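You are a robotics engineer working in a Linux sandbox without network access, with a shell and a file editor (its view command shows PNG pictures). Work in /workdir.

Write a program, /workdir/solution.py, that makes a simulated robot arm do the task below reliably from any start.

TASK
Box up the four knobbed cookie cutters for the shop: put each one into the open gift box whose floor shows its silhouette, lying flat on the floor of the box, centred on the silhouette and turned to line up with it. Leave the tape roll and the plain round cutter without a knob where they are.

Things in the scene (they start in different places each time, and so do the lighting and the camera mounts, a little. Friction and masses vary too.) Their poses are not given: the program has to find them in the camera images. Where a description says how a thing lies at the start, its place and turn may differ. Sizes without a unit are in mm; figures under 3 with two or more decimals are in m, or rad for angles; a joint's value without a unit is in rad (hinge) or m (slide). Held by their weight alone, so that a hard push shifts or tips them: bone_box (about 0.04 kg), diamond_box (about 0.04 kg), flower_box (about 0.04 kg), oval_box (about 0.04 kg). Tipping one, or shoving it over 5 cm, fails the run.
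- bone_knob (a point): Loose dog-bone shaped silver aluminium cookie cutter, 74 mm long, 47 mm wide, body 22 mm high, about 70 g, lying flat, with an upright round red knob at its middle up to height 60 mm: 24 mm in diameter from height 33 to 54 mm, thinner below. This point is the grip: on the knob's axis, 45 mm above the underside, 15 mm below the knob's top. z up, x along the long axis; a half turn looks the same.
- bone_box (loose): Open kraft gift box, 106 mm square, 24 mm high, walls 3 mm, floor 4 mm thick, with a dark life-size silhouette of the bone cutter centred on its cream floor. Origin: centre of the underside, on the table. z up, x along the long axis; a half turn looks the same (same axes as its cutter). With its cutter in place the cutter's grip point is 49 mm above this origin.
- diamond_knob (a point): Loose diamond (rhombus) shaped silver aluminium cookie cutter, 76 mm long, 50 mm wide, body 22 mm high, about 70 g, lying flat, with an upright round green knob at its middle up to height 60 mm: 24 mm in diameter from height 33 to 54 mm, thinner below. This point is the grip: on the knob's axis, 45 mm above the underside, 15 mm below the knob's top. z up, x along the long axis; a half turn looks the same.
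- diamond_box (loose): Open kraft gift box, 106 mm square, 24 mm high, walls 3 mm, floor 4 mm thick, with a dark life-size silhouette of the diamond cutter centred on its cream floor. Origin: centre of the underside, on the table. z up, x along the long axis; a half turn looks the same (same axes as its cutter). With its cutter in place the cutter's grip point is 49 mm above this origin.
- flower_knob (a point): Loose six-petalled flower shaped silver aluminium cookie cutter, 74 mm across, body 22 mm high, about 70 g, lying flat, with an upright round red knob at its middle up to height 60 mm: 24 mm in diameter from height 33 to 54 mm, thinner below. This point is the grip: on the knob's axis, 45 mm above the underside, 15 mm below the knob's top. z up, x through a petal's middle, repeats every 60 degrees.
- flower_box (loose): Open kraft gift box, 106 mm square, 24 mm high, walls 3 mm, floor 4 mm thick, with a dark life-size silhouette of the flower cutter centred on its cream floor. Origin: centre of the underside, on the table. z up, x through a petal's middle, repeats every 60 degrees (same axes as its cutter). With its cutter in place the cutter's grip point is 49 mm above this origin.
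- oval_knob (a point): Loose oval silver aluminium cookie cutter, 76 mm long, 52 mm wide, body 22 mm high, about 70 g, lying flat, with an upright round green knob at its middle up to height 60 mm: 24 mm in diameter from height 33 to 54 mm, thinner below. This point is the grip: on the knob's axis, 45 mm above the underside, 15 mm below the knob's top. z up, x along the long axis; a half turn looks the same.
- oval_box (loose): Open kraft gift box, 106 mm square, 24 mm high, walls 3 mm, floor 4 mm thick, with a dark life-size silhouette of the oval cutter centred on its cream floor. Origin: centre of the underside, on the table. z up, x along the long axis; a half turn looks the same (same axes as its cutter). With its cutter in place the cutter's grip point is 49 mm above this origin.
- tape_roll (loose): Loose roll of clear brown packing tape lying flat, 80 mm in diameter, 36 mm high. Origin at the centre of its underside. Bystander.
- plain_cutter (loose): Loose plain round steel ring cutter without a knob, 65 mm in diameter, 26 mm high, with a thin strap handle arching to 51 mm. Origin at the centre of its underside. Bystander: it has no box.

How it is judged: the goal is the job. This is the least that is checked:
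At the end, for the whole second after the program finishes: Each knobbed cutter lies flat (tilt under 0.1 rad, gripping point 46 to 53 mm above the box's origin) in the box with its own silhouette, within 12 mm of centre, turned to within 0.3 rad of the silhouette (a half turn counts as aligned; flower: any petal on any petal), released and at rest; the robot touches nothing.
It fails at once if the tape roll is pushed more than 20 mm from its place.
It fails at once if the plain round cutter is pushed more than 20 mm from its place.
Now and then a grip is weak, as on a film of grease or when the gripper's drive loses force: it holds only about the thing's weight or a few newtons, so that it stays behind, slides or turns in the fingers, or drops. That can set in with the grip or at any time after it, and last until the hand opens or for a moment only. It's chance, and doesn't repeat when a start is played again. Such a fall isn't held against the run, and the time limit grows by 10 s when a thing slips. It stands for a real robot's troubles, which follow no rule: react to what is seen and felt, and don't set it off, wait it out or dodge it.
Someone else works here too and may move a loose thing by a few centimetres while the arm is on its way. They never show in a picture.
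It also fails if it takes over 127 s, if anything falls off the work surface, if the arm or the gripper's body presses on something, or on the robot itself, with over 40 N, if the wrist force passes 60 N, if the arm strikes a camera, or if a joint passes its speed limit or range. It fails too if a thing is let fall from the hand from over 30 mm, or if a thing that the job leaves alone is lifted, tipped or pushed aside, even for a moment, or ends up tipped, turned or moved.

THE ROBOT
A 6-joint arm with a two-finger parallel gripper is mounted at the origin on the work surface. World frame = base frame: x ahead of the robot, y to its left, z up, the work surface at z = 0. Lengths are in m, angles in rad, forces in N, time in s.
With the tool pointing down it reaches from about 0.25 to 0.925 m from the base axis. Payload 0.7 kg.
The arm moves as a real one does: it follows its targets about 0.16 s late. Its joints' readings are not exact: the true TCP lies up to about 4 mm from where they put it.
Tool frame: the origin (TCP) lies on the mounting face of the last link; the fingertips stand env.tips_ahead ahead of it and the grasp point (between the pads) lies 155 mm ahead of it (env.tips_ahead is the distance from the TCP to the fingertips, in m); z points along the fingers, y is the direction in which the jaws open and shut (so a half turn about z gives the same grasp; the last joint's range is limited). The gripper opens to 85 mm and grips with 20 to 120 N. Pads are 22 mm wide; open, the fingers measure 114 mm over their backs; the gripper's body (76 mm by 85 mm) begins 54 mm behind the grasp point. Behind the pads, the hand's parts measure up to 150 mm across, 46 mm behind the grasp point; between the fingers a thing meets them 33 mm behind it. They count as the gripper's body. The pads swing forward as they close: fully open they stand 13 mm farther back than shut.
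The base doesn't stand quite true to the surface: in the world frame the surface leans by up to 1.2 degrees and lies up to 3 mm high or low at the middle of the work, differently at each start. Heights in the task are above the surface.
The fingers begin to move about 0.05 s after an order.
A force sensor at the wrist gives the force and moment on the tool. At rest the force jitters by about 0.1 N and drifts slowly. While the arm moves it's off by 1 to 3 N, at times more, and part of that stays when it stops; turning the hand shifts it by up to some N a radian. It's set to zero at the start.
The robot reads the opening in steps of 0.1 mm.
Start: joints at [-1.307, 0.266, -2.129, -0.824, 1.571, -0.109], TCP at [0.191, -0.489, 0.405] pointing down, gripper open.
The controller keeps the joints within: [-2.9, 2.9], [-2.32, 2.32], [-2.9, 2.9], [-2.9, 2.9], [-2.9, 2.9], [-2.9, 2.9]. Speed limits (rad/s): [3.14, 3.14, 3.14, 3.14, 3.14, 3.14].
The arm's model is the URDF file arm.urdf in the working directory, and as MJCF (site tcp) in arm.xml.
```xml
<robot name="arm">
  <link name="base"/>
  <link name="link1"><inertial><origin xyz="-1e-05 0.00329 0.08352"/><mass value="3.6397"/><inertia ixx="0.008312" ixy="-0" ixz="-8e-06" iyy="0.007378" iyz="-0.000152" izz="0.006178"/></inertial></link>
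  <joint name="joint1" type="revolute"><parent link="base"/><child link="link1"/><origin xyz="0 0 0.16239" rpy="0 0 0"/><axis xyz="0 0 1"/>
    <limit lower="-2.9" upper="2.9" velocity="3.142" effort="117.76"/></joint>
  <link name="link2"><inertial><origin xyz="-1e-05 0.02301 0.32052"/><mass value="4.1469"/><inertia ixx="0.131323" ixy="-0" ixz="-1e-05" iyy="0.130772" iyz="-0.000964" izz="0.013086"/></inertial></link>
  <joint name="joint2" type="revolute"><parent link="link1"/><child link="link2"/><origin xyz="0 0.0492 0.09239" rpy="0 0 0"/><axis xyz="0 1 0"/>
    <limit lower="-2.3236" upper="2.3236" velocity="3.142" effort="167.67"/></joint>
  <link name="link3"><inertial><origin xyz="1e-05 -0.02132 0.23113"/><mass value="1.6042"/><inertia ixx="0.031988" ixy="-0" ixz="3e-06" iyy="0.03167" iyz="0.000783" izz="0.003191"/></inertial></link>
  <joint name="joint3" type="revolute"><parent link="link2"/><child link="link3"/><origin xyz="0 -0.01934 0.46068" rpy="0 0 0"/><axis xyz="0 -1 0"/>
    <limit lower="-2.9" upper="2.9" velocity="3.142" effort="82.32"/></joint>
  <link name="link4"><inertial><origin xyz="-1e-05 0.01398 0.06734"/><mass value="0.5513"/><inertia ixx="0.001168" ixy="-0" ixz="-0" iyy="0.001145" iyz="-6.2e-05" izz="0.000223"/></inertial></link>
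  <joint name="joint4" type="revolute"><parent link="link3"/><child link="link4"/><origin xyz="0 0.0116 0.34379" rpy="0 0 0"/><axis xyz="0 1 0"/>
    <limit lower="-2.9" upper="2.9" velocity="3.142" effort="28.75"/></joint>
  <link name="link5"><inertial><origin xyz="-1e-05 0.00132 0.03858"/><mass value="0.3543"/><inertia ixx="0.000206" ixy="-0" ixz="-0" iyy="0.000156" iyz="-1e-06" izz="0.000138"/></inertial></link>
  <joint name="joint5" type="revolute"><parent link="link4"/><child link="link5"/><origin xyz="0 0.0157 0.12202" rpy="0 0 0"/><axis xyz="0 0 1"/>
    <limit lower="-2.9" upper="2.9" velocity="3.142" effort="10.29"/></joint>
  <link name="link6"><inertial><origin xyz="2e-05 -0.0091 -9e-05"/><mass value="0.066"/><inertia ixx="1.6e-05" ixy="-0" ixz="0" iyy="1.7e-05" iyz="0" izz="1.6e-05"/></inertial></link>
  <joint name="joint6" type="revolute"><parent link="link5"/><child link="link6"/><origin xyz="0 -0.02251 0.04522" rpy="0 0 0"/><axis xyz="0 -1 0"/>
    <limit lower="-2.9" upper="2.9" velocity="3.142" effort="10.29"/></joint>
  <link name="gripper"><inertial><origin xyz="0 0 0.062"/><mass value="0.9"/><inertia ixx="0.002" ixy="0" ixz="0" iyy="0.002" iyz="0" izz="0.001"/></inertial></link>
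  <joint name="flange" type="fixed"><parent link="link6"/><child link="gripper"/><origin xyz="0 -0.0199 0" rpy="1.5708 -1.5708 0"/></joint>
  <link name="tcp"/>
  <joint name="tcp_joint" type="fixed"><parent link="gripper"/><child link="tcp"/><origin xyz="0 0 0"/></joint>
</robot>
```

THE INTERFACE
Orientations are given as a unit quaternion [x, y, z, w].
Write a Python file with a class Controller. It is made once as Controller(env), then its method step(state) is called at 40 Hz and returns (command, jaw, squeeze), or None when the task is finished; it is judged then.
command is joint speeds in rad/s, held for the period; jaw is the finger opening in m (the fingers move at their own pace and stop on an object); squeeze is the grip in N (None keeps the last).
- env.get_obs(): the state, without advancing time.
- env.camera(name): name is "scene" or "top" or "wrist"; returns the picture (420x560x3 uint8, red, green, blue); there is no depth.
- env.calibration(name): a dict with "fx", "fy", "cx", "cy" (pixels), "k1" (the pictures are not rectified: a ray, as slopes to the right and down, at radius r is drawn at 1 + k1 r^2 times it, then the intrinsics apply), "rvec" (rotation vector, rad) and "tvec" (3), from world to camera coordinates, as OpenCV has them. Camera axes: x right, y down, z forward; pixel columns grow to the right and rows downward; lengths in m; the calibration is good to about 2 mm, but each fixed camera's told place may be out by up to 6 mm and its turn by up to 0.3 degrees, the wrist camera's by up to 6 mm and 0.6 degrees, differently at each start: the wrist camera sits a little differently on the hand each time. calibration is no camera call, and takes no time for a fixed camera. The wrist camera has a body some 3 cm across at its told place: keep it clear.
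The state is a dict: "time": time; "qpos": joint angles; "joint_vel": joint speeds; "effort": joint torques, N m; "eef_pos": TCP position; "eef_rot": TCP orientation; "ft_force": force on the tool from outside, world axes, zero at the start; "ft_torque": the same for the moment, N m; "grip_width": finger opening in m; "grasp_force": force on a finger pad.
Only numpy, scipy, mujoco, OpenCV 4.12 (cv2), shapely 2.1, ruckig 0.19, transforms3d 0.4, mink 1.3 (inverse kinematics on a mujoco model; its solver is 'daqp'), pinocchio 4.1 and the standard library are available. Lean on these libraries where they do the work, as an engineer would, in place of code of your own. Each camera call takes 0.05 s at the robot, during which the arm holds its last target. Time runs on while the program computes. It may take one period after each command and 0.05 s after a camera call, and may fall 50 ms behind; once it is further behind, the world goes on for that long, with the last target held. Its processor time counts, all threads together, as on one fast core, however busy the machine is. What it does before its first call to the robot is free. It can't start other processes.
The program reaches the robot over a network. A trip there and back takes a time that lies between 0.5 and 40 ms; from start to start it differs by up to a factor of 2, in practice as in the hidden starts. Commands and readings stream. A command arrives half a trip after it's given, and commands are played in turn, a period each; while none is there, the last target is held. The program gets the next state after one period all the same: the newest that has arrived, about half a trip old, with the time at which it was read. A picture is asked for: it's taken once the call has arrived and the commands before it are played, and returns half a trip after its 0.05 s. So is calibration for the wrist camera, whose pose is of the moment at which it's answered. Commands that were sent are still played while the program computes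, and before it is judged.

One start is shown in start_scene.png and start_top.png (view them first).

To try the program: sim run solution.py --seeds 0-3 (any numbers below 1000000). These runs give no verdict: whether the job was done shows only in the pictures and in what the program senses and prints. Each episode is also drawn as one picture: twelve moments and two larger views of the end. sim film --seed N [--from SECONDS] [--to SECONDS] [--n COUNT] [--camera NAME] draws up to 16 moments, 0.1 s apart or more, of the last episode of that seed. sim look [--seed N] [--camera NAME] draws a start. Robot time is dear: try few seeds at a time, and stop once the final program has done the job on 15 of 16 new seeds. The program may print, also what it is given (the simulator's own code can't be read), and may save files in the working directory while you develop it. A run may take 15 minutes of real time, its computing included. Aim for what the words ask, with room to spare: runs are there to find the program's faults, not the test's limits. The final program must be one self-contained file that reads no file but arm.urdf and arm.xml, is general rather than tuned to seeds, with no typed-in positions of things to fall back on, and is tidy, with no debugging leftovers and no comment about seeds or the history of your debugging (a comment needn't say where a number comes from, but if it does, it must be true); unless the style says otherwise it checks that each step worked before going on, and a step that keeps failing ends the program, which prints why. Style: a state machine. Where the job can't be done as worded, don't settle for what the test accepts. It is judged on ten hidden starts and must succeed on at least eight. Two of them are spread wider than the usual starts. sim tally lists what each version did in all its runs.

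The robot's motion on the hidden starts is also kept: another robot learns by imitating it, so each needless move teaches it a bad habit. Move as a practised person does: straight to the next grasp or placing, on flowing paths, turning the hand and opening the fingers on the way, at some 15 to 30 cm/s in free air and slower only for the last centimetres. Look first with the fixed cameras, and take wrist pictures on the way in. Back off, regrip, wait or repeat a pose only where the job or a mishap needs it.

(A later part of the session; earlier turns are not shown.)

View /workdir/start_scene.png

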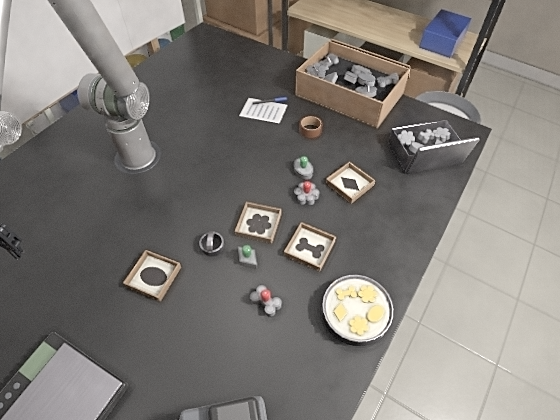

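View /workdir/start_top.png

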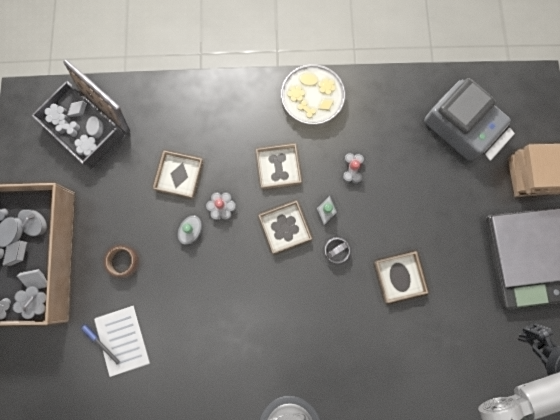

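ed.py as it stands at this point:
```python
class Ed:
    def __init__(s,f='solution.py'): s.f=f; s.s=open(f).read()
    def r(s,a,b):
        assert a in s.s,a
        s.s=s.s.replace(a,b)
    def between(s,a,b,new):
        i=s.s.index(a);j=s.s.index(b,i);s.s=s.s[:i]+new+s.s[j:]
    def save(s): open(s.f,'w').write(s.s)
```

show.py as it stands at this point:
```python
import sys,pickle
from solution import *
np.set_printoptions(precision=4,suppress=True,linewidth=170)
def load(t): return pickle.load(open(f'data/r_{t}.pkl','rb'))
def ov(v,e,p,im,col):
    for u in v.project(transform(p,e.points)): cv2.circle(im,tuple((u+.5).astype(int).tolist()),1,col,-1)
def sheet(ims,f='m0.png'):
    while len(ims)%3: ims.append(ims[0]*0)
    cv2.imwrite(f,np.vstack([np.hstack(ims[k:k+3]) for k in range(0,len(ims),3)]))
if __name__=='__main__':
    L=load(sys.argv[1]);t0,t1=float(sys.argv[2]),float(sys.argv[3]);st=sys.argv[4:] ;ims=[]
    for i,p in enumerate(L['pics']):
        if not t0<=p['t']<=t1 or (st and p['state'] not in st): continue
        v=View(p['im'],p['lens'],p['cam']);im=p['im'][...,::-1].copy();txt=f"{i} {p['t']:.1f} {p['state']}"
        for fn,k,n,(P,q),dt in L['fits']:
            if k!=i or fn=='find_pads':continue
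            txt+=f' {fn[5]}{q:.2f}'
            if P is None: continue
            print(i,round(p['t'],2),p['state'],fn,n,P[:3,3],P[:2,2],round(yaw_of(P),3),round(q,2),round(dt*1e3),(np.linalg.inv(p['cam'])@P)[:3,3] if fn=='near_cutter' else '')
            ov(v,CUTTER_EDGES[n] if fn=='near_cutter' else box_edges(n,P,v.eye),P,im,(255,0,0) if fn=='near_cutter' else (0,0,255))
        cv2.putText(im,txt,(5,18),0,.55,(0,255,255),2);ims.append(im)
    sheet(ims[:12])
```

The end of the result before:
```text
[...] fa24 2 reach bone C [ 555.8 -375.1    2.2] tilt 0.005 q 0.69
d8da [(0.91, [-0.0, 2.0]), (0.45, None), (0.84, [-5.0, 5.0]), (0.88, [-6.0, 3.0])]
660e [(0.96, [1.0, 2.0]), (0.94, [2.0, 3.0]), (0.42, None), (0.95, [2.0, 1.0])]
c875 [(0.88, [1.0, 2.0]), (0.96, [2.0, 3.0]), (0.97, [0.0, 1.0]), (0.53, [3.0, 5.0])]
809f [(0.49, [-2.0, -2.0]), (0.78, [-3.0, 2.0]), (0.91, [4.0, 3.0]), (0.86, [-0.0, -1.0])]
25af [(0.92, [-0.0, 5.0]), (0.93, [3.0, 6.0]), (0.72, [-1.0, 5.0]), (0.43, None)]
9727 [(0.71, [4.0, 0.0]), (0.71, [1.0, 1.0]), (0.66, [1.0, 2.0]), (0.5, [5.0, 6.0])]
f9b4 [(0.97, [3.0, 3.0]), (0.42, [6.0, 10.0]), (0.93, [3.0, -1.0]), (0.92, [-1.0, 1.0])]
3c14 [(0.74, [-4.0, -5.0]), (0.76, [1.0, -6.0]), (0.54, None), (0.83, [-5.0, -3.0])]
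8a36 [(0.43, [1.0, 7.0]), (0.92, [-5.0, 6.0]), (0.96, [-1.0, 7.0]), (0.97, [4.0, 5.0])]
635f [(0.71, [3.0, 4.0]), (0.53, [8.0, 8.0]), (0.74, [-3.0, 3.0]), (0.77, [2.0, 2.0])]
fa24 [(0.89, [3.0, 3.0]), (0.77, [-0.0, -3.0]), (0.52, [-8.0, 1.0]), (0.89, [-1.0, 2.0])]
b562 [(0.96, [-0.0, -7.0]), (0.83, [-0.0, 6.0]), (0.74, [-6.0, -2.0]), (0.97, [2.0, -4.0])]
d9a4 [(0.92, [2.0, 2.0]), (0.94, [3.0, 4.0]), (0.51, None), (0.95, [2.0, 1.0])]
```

```bash
cd /workdir; python3 - <<'E'
from ed import *
e=Ed()
e.r("seen.quality > 0.85 and distance(knob.position, seen.pose[:3, 3]) > 0.009","seen.quality > 0.7 and distance(knob.position, seen.pose[:3, 3]) > 0.011")
e.save()
E
cat > inj2.py <<'E'

_B2=Controller
class Controller(_B2):
    off=None
    def choose(s):
        if s.off is None:
            r=np.random.default_rng();s.off={}
            def rnd(a,b):
                t=r.uniform(0,6.28);return r.uniform(a,b)*np.array([np.cos(t),np.sin(t),0])
            for n in COLOUR:
                s.off[n]=rnd(.028,.06);s.boxes[n]=turned(pose(rnd(.025,.04))@s.boxes[n],r.uniform(-.4,.4));s.cutters[n]=pose(rnd(.025,.04))@s.cutters[n]
            s.cutters['oval'],s.cutters['diamond']=s.cutters['diamond'],s.cutters['oval']
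        return super().choose()
    def carry(s):
        r=super().carry()
        if s.leg.confirmed and s.name in s.off:
            p,y,_=s.place_goal();o=s.off.pop(s.name);print('   prop',s.name,o.round(3),round(s.now['time'],1));s.motion.go_over(p+o,y);s.motion.go_to_height(p[2]+.036);return s.drop
        return r
    def drop(s):
        s.jaw=.05 if 1.0<s.elapsed<1.15 else 0
        if s.hand_empty: return s.lost()
E
cat solution.py hook.py inj2.py > devdrop.py; sim run devdrop.py --seeds 20-21
```

```text
seed 20: ran (121.58 s, 0.23 s of it while the program computed)
  peaks (forces smoothed over 0.04 s; joint_speed as a share of its limit): {'wrist_N': 8.1, 'joint_speed': 0.56}
  printed:
       prop oval [ 0.036 -0.021  0.   ] 6.3
       bone [  59.7 -171.4   -0. ] yaw 0.124 tilt 0.000
       flower [   2.9 -157.     0. ] yaw -0.381 tilt 0.000
       diamond [-133.4 -157.2   -0. ] yaw 1.434 tilt 0.000
       oval [ -2.2 253.7  -0.8] yaw -1.387 tilt 0.002
       minq {'near_cutter': 0.17, 'near_box': 0.58, 'find_pads': 0.89}
       tag 1ae0
seed 21: ran (121.62 s, 0.26 s of it while the program computed)
  peaks (forces smoothed over 0.04 s; joint_speed as a share of its limit): {'wrist_N': 6.65, 'joint_speed': 0.36}
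  printed:
       prop oval [-0.023  0.036  0.   ] 4.7
       bone [ 36.3 160.4   0. ] yaw -0.179 tilt 0.000
       flower [-66.9 117.1  -0. ] yaw -0.400 tilt 0.000
       diamond [ 146.9 -103.1   -0. ] yaw 0.510 tilt 0.000
       oval [-142.4   19.9    4.8] yaw -0.908 tilt 0.014
       minq {'near_cutter': 0.21, 'near_box': 0.97, 'find_pads': 0.93}
       tag 7b07
seed 20 drawn, picture: /workdir/pics/film_24_20.png
seed 21 drawn, picture: /workdir/pics/film_24_21.png
2 run
```

```bash
cd /workdir; python3 - <<'E'
from ed import *
e=Ed('inj2.py')
e.r("s.jaw=.05 if 1.0<s.elapsed<1.15 else 0\n        if s.hand_empty: return s.lost()","s.jaw=.06 if .9<s.elapsed else 0\n        if s.elapsed>1.2: return s.lost()")
e.save()
e=Ed('hook.py');e.r(">120",">70");e.save()
E
cat solution.py hook.py inj2.py > devdrop.py; sim run devdrop.py --seeds 20-21
```

```text
seed 20: ran (25.42 s, 0.31 s of it while the program computed)
  peaks (forces smoothed over 0.04 s; joint_speed as a share of its limit): {'wrist_N': 2.36, 'joint_speed': 0.43}; upsets: ['bone_cutter was moved 26 mm at 5.3 s']
  printed:
       prop diamond [ 0.006 -0.05   0.   ] 6.1
    7.3 s: the cutter slipped out (diamond)
    8.3 s: the cutter was not seen clearly (diamond)
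    11.0 s: the cutter was not seen clearly (diamond)
    14.2 s: the cutter was not seen clearly (diamond)
    17.5 s: the cutter was not seen clearly (diamond)
    20.7 s: the cutter was not seen clearly (diamond)
    24.0 s: the cutter was not seen clearly (diamond)
    Giving up: the cutter was not seen clearly (diamond), 6 times.
       bone [  21.1 -151.8   -0. ] yaw -0.586 tilt 0.000
       flower [  54.5 -128.2    0. ] yaw 0.100 tilt 0.000
       diamond [15.2 -1.3 36.2] yaw 0.636 tilt 0.537
       oval [ 67.8 286.1   0. ] yaw 1.510 tilt 0.000
       minq {'near_cutter': 0.0, 'near_box': 0.95, 'find_pads': 0.89}
       tag 1ae0
seed 21: ran (19.71 s, 0.31 s of it while the program computed)
  peaks (forces smoothed over 0.04 s; joint_speed as a share of its limit): {'wrist_N': 5.71, 'joint_speed': 0.37}
  printed:
       prop oval [-0.01  -0.057  0.   ] 5.0
    6.2 s: the cutter slipped out (oval)
    7.5 s: the cutter was not seen clearly (oval)
    9.6 s: the cutter was not seen clearly (oval)
    11.8 s: the cutter was not seen clearly (oval)
    13.9 s: the cutter was not seen clearly (oval)
    16.1 s: the cutter was not seen clearly (oval)
    18.3 s: the cutter was not seen clearly (oval)
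    Giving up: the cutter was not seen clearly (oval), 6 times.
       bone [  2.9 148.8   0. ] yaw -0.423 tilt 0.000
       flower [ 58.1 190.4  -0. ] yaw 0.107 tilt 0.000
       diamond [234.1  68.9  -0. ] yaw 0.959 tilt 0.000
       oval [  -0.7 -143.1   11.6] yaw 0.000 tilt 0.000
       minq {'near_cutter': 0.0, 'near_box': 0.97, 'find_pads': 0.93}
       tag 7b07
seed 20 drawn, picture: /workdir/pics/film_26_20.png
seed 21 drawn, picture: /workdir/pics/film_26_21.png
2 run
```

```bash
cd /workdir; python3 show.py 1ae0 7 15; cp m0.png m1.png; python3 show.py 7b07 6 10
```

View /workdir/m1.png

View /workdir/m0.png

```text
10 9.48 reach near_cutter diamond [ 0.6036 -0.0033  0.0356] [ 0.474  -0.1932] 0.976 0.51 200 [-0.0017 -0.0308  0.2912]
```

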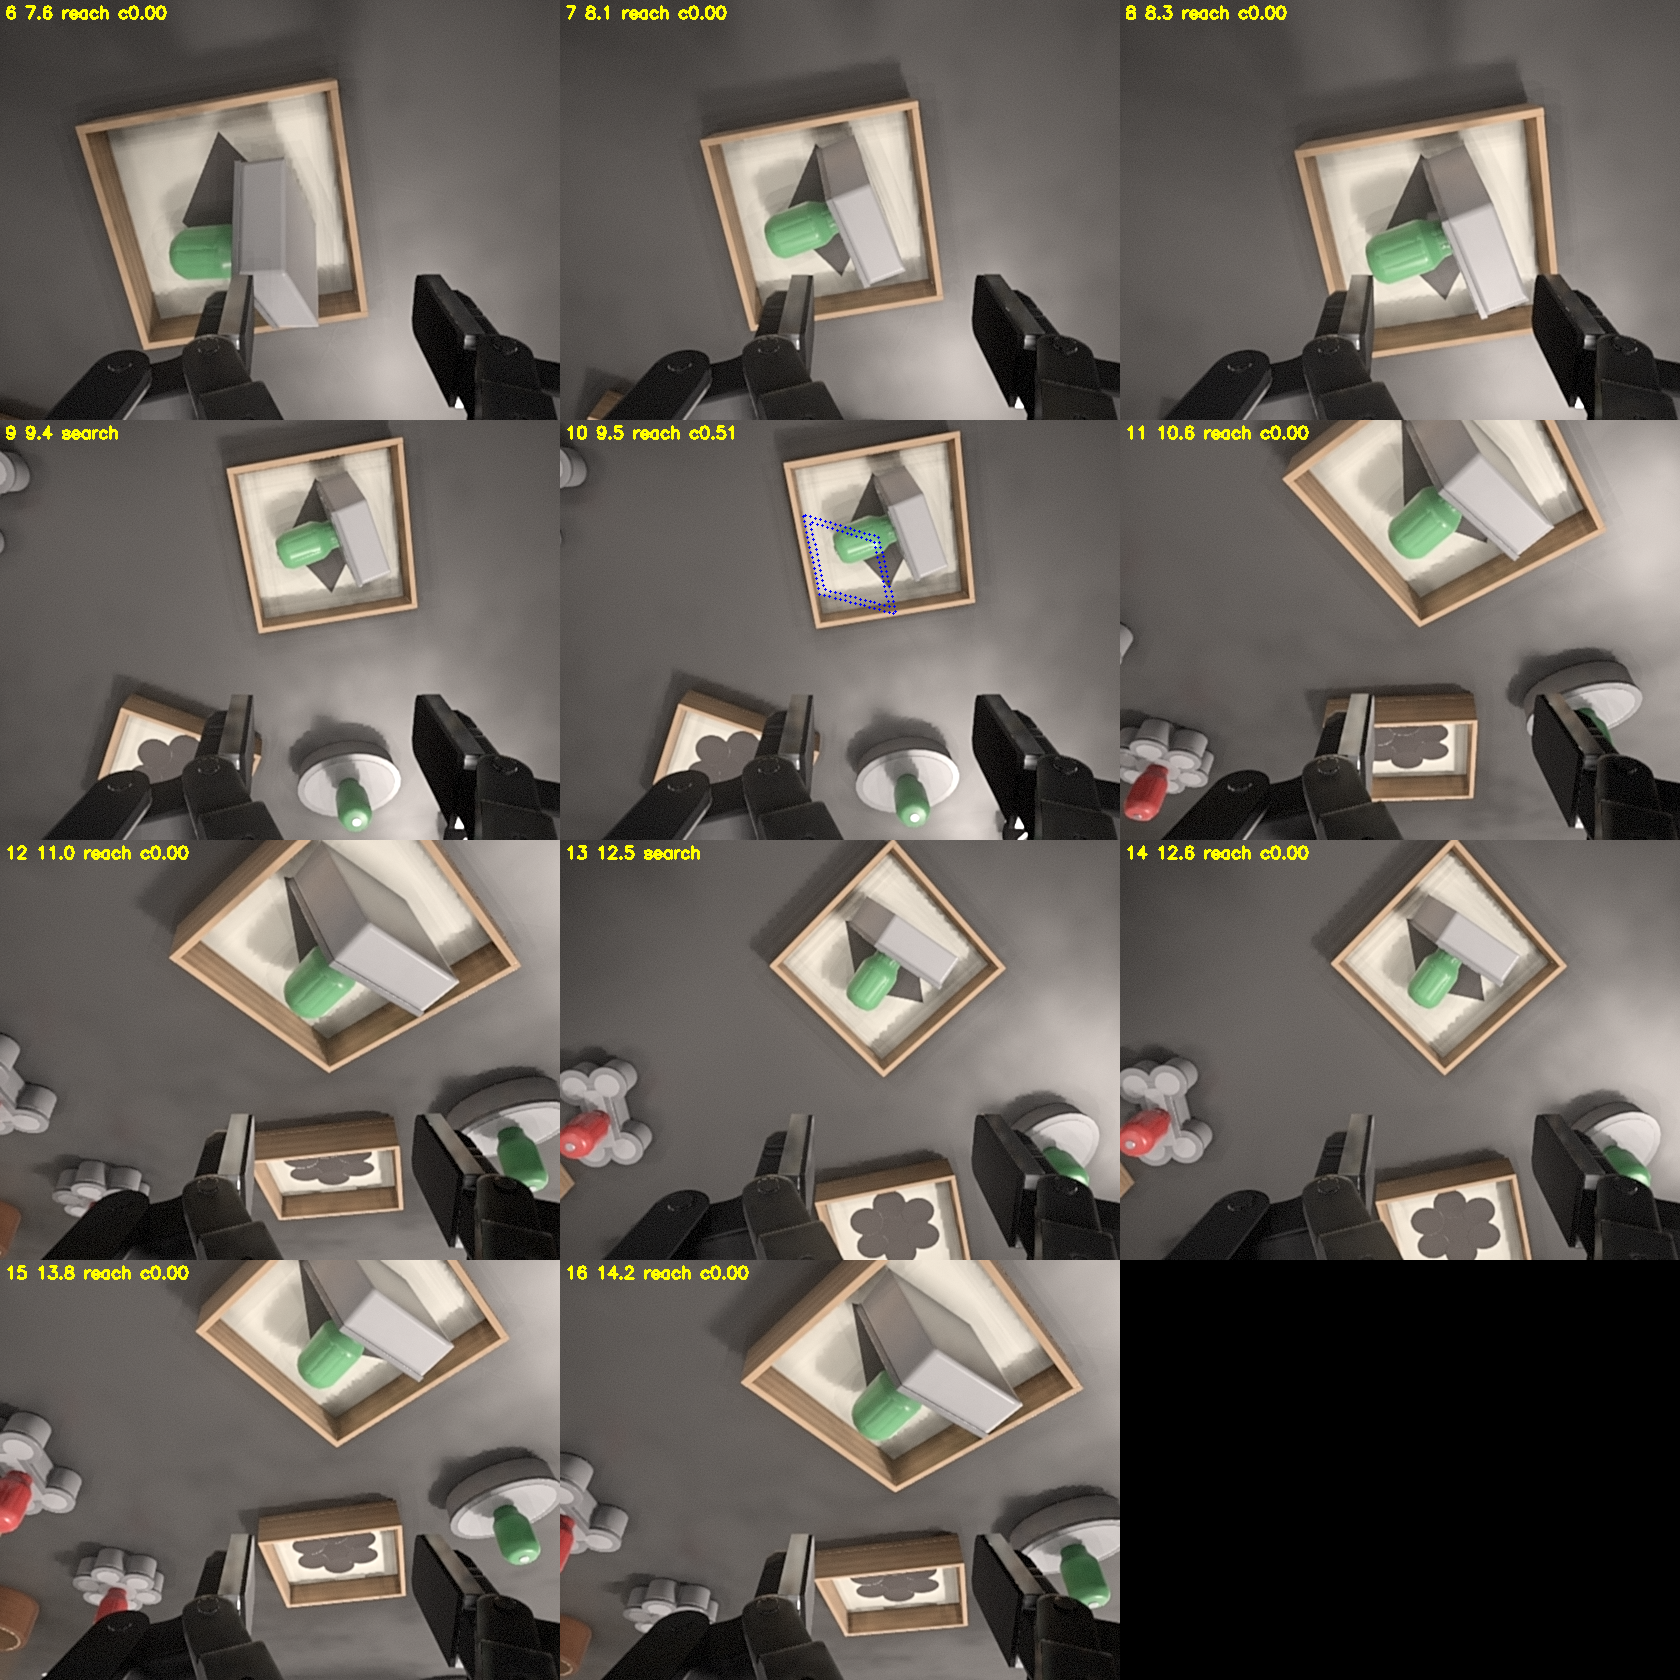

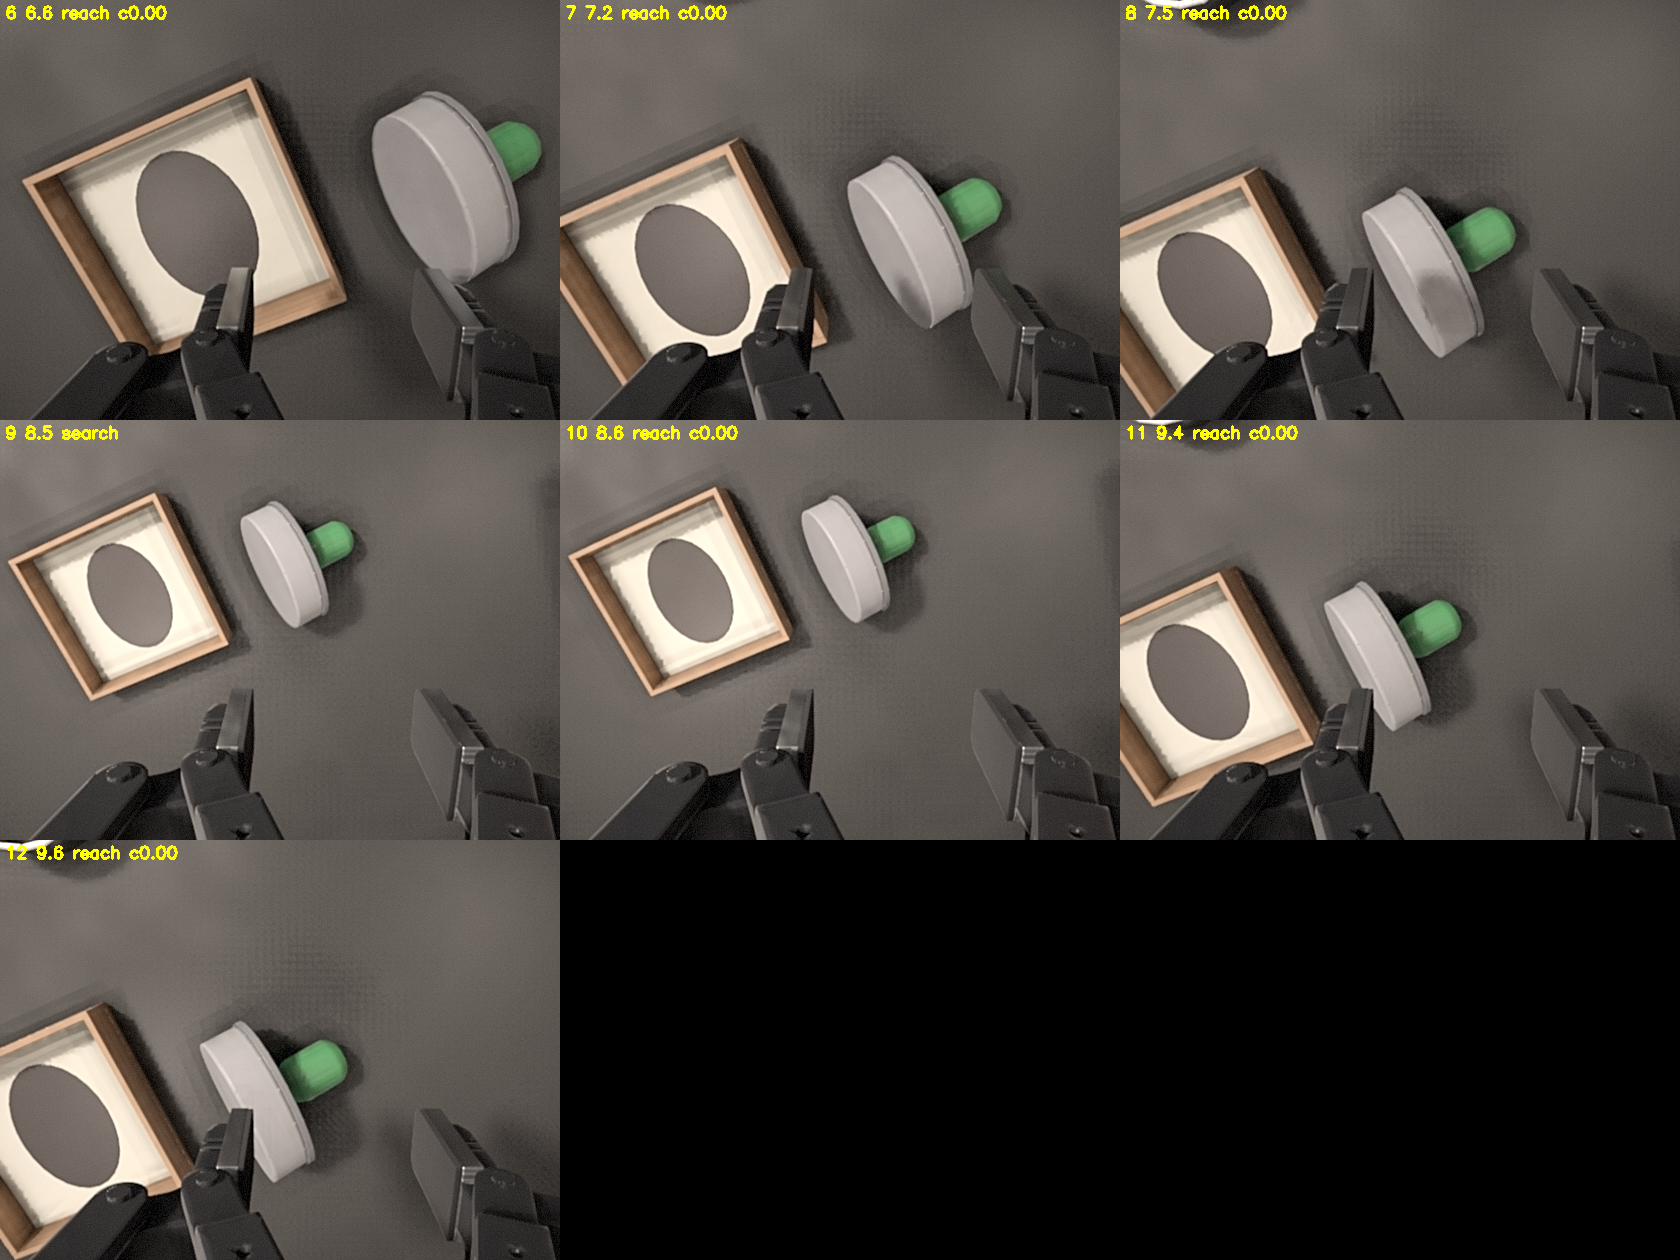

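```bash
cd /workdir; python3 - <<'E'
from ed import *
e=Ed()
e.r('''            self.cutters[name] = fit.pose if fit.quality > FAIR_FIT else pose(shift) @ self.cutters[name]
''','''            plausible = fit.quality > FAIR_FIT and tilt_of(fit.pose) < PROPPED_TILT
            self.cutters[name] = fit.pose if plausible else pose(shift) @ self.cutters[name]
''')
e.r("tilt_of(cutter) > 0.1:","tilt_of(cutter) > PROPPED_TILT:");e.r("tilt_of(cutter) < 0.1 else","tilt_of(cutter) < PROPPED_TILT else")
e.r("MAX_TRIES = 6","PROPPED_TILT = 0.1\nMAX_TRIES = 6")
e.save()
e=Ed('inj2.py');e.r("rnd(.028,.06)","rnd(.02,.032)");e.r("p[2]+.036","p[2]+.028");e.save()
E
cat solution.py hook.py inj2.py > devdrop.py; sim run devdrop.py --seeds 22
```

```text
seed 22: ran (23.21 s, 2.84 s of it while the program computed)
  peaks (forces smoothed over 0.04 s; joint_speed as a share of its limit): {'wrist_N': 8.08, 'joint_speed': 0.37}
  printed:
       prop bone [0.017 0.02  0.   ] 6.0
    7.2 s: the cutter slipped out (bone)
    7.9 s: the cutter was not seen clearly (bone)
    11.0 s: the fingers did not close on the knob (bone)
    13.2 s: the fingers did not close on the knob (bone)
    15.2 s: the fingers did not close on the knob (bone)
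    17.4 s: the fingers did not close on the knob (bone)
    19.5 s: the fingers did not close on the knob (bone)
    21.8 s: the fingers did not close on the knob (bone)
    Giving up: the fingers did not close on the knob (bone), 6 times.
       bone [20.1 34.5 36.7] yaw -0.039 tilt 0.003
       flower [ 194.6 -210.6    0. ] yaw 0.477 tilt 0.000
       diamond [ 37.7 169.9  -0. ] yaw -1.483 tilt 0.000
       oval [-293.4 -544.5    0. ] yaw -0.194 tilt 0.000
       minq {'near_cutter': 0.22, 'near_box': 0.76, 'find_pads': 0.88}
       tag c4c1
seed 22 drawn, picture: /workdir/pics/film_27_22.png
1 run
```

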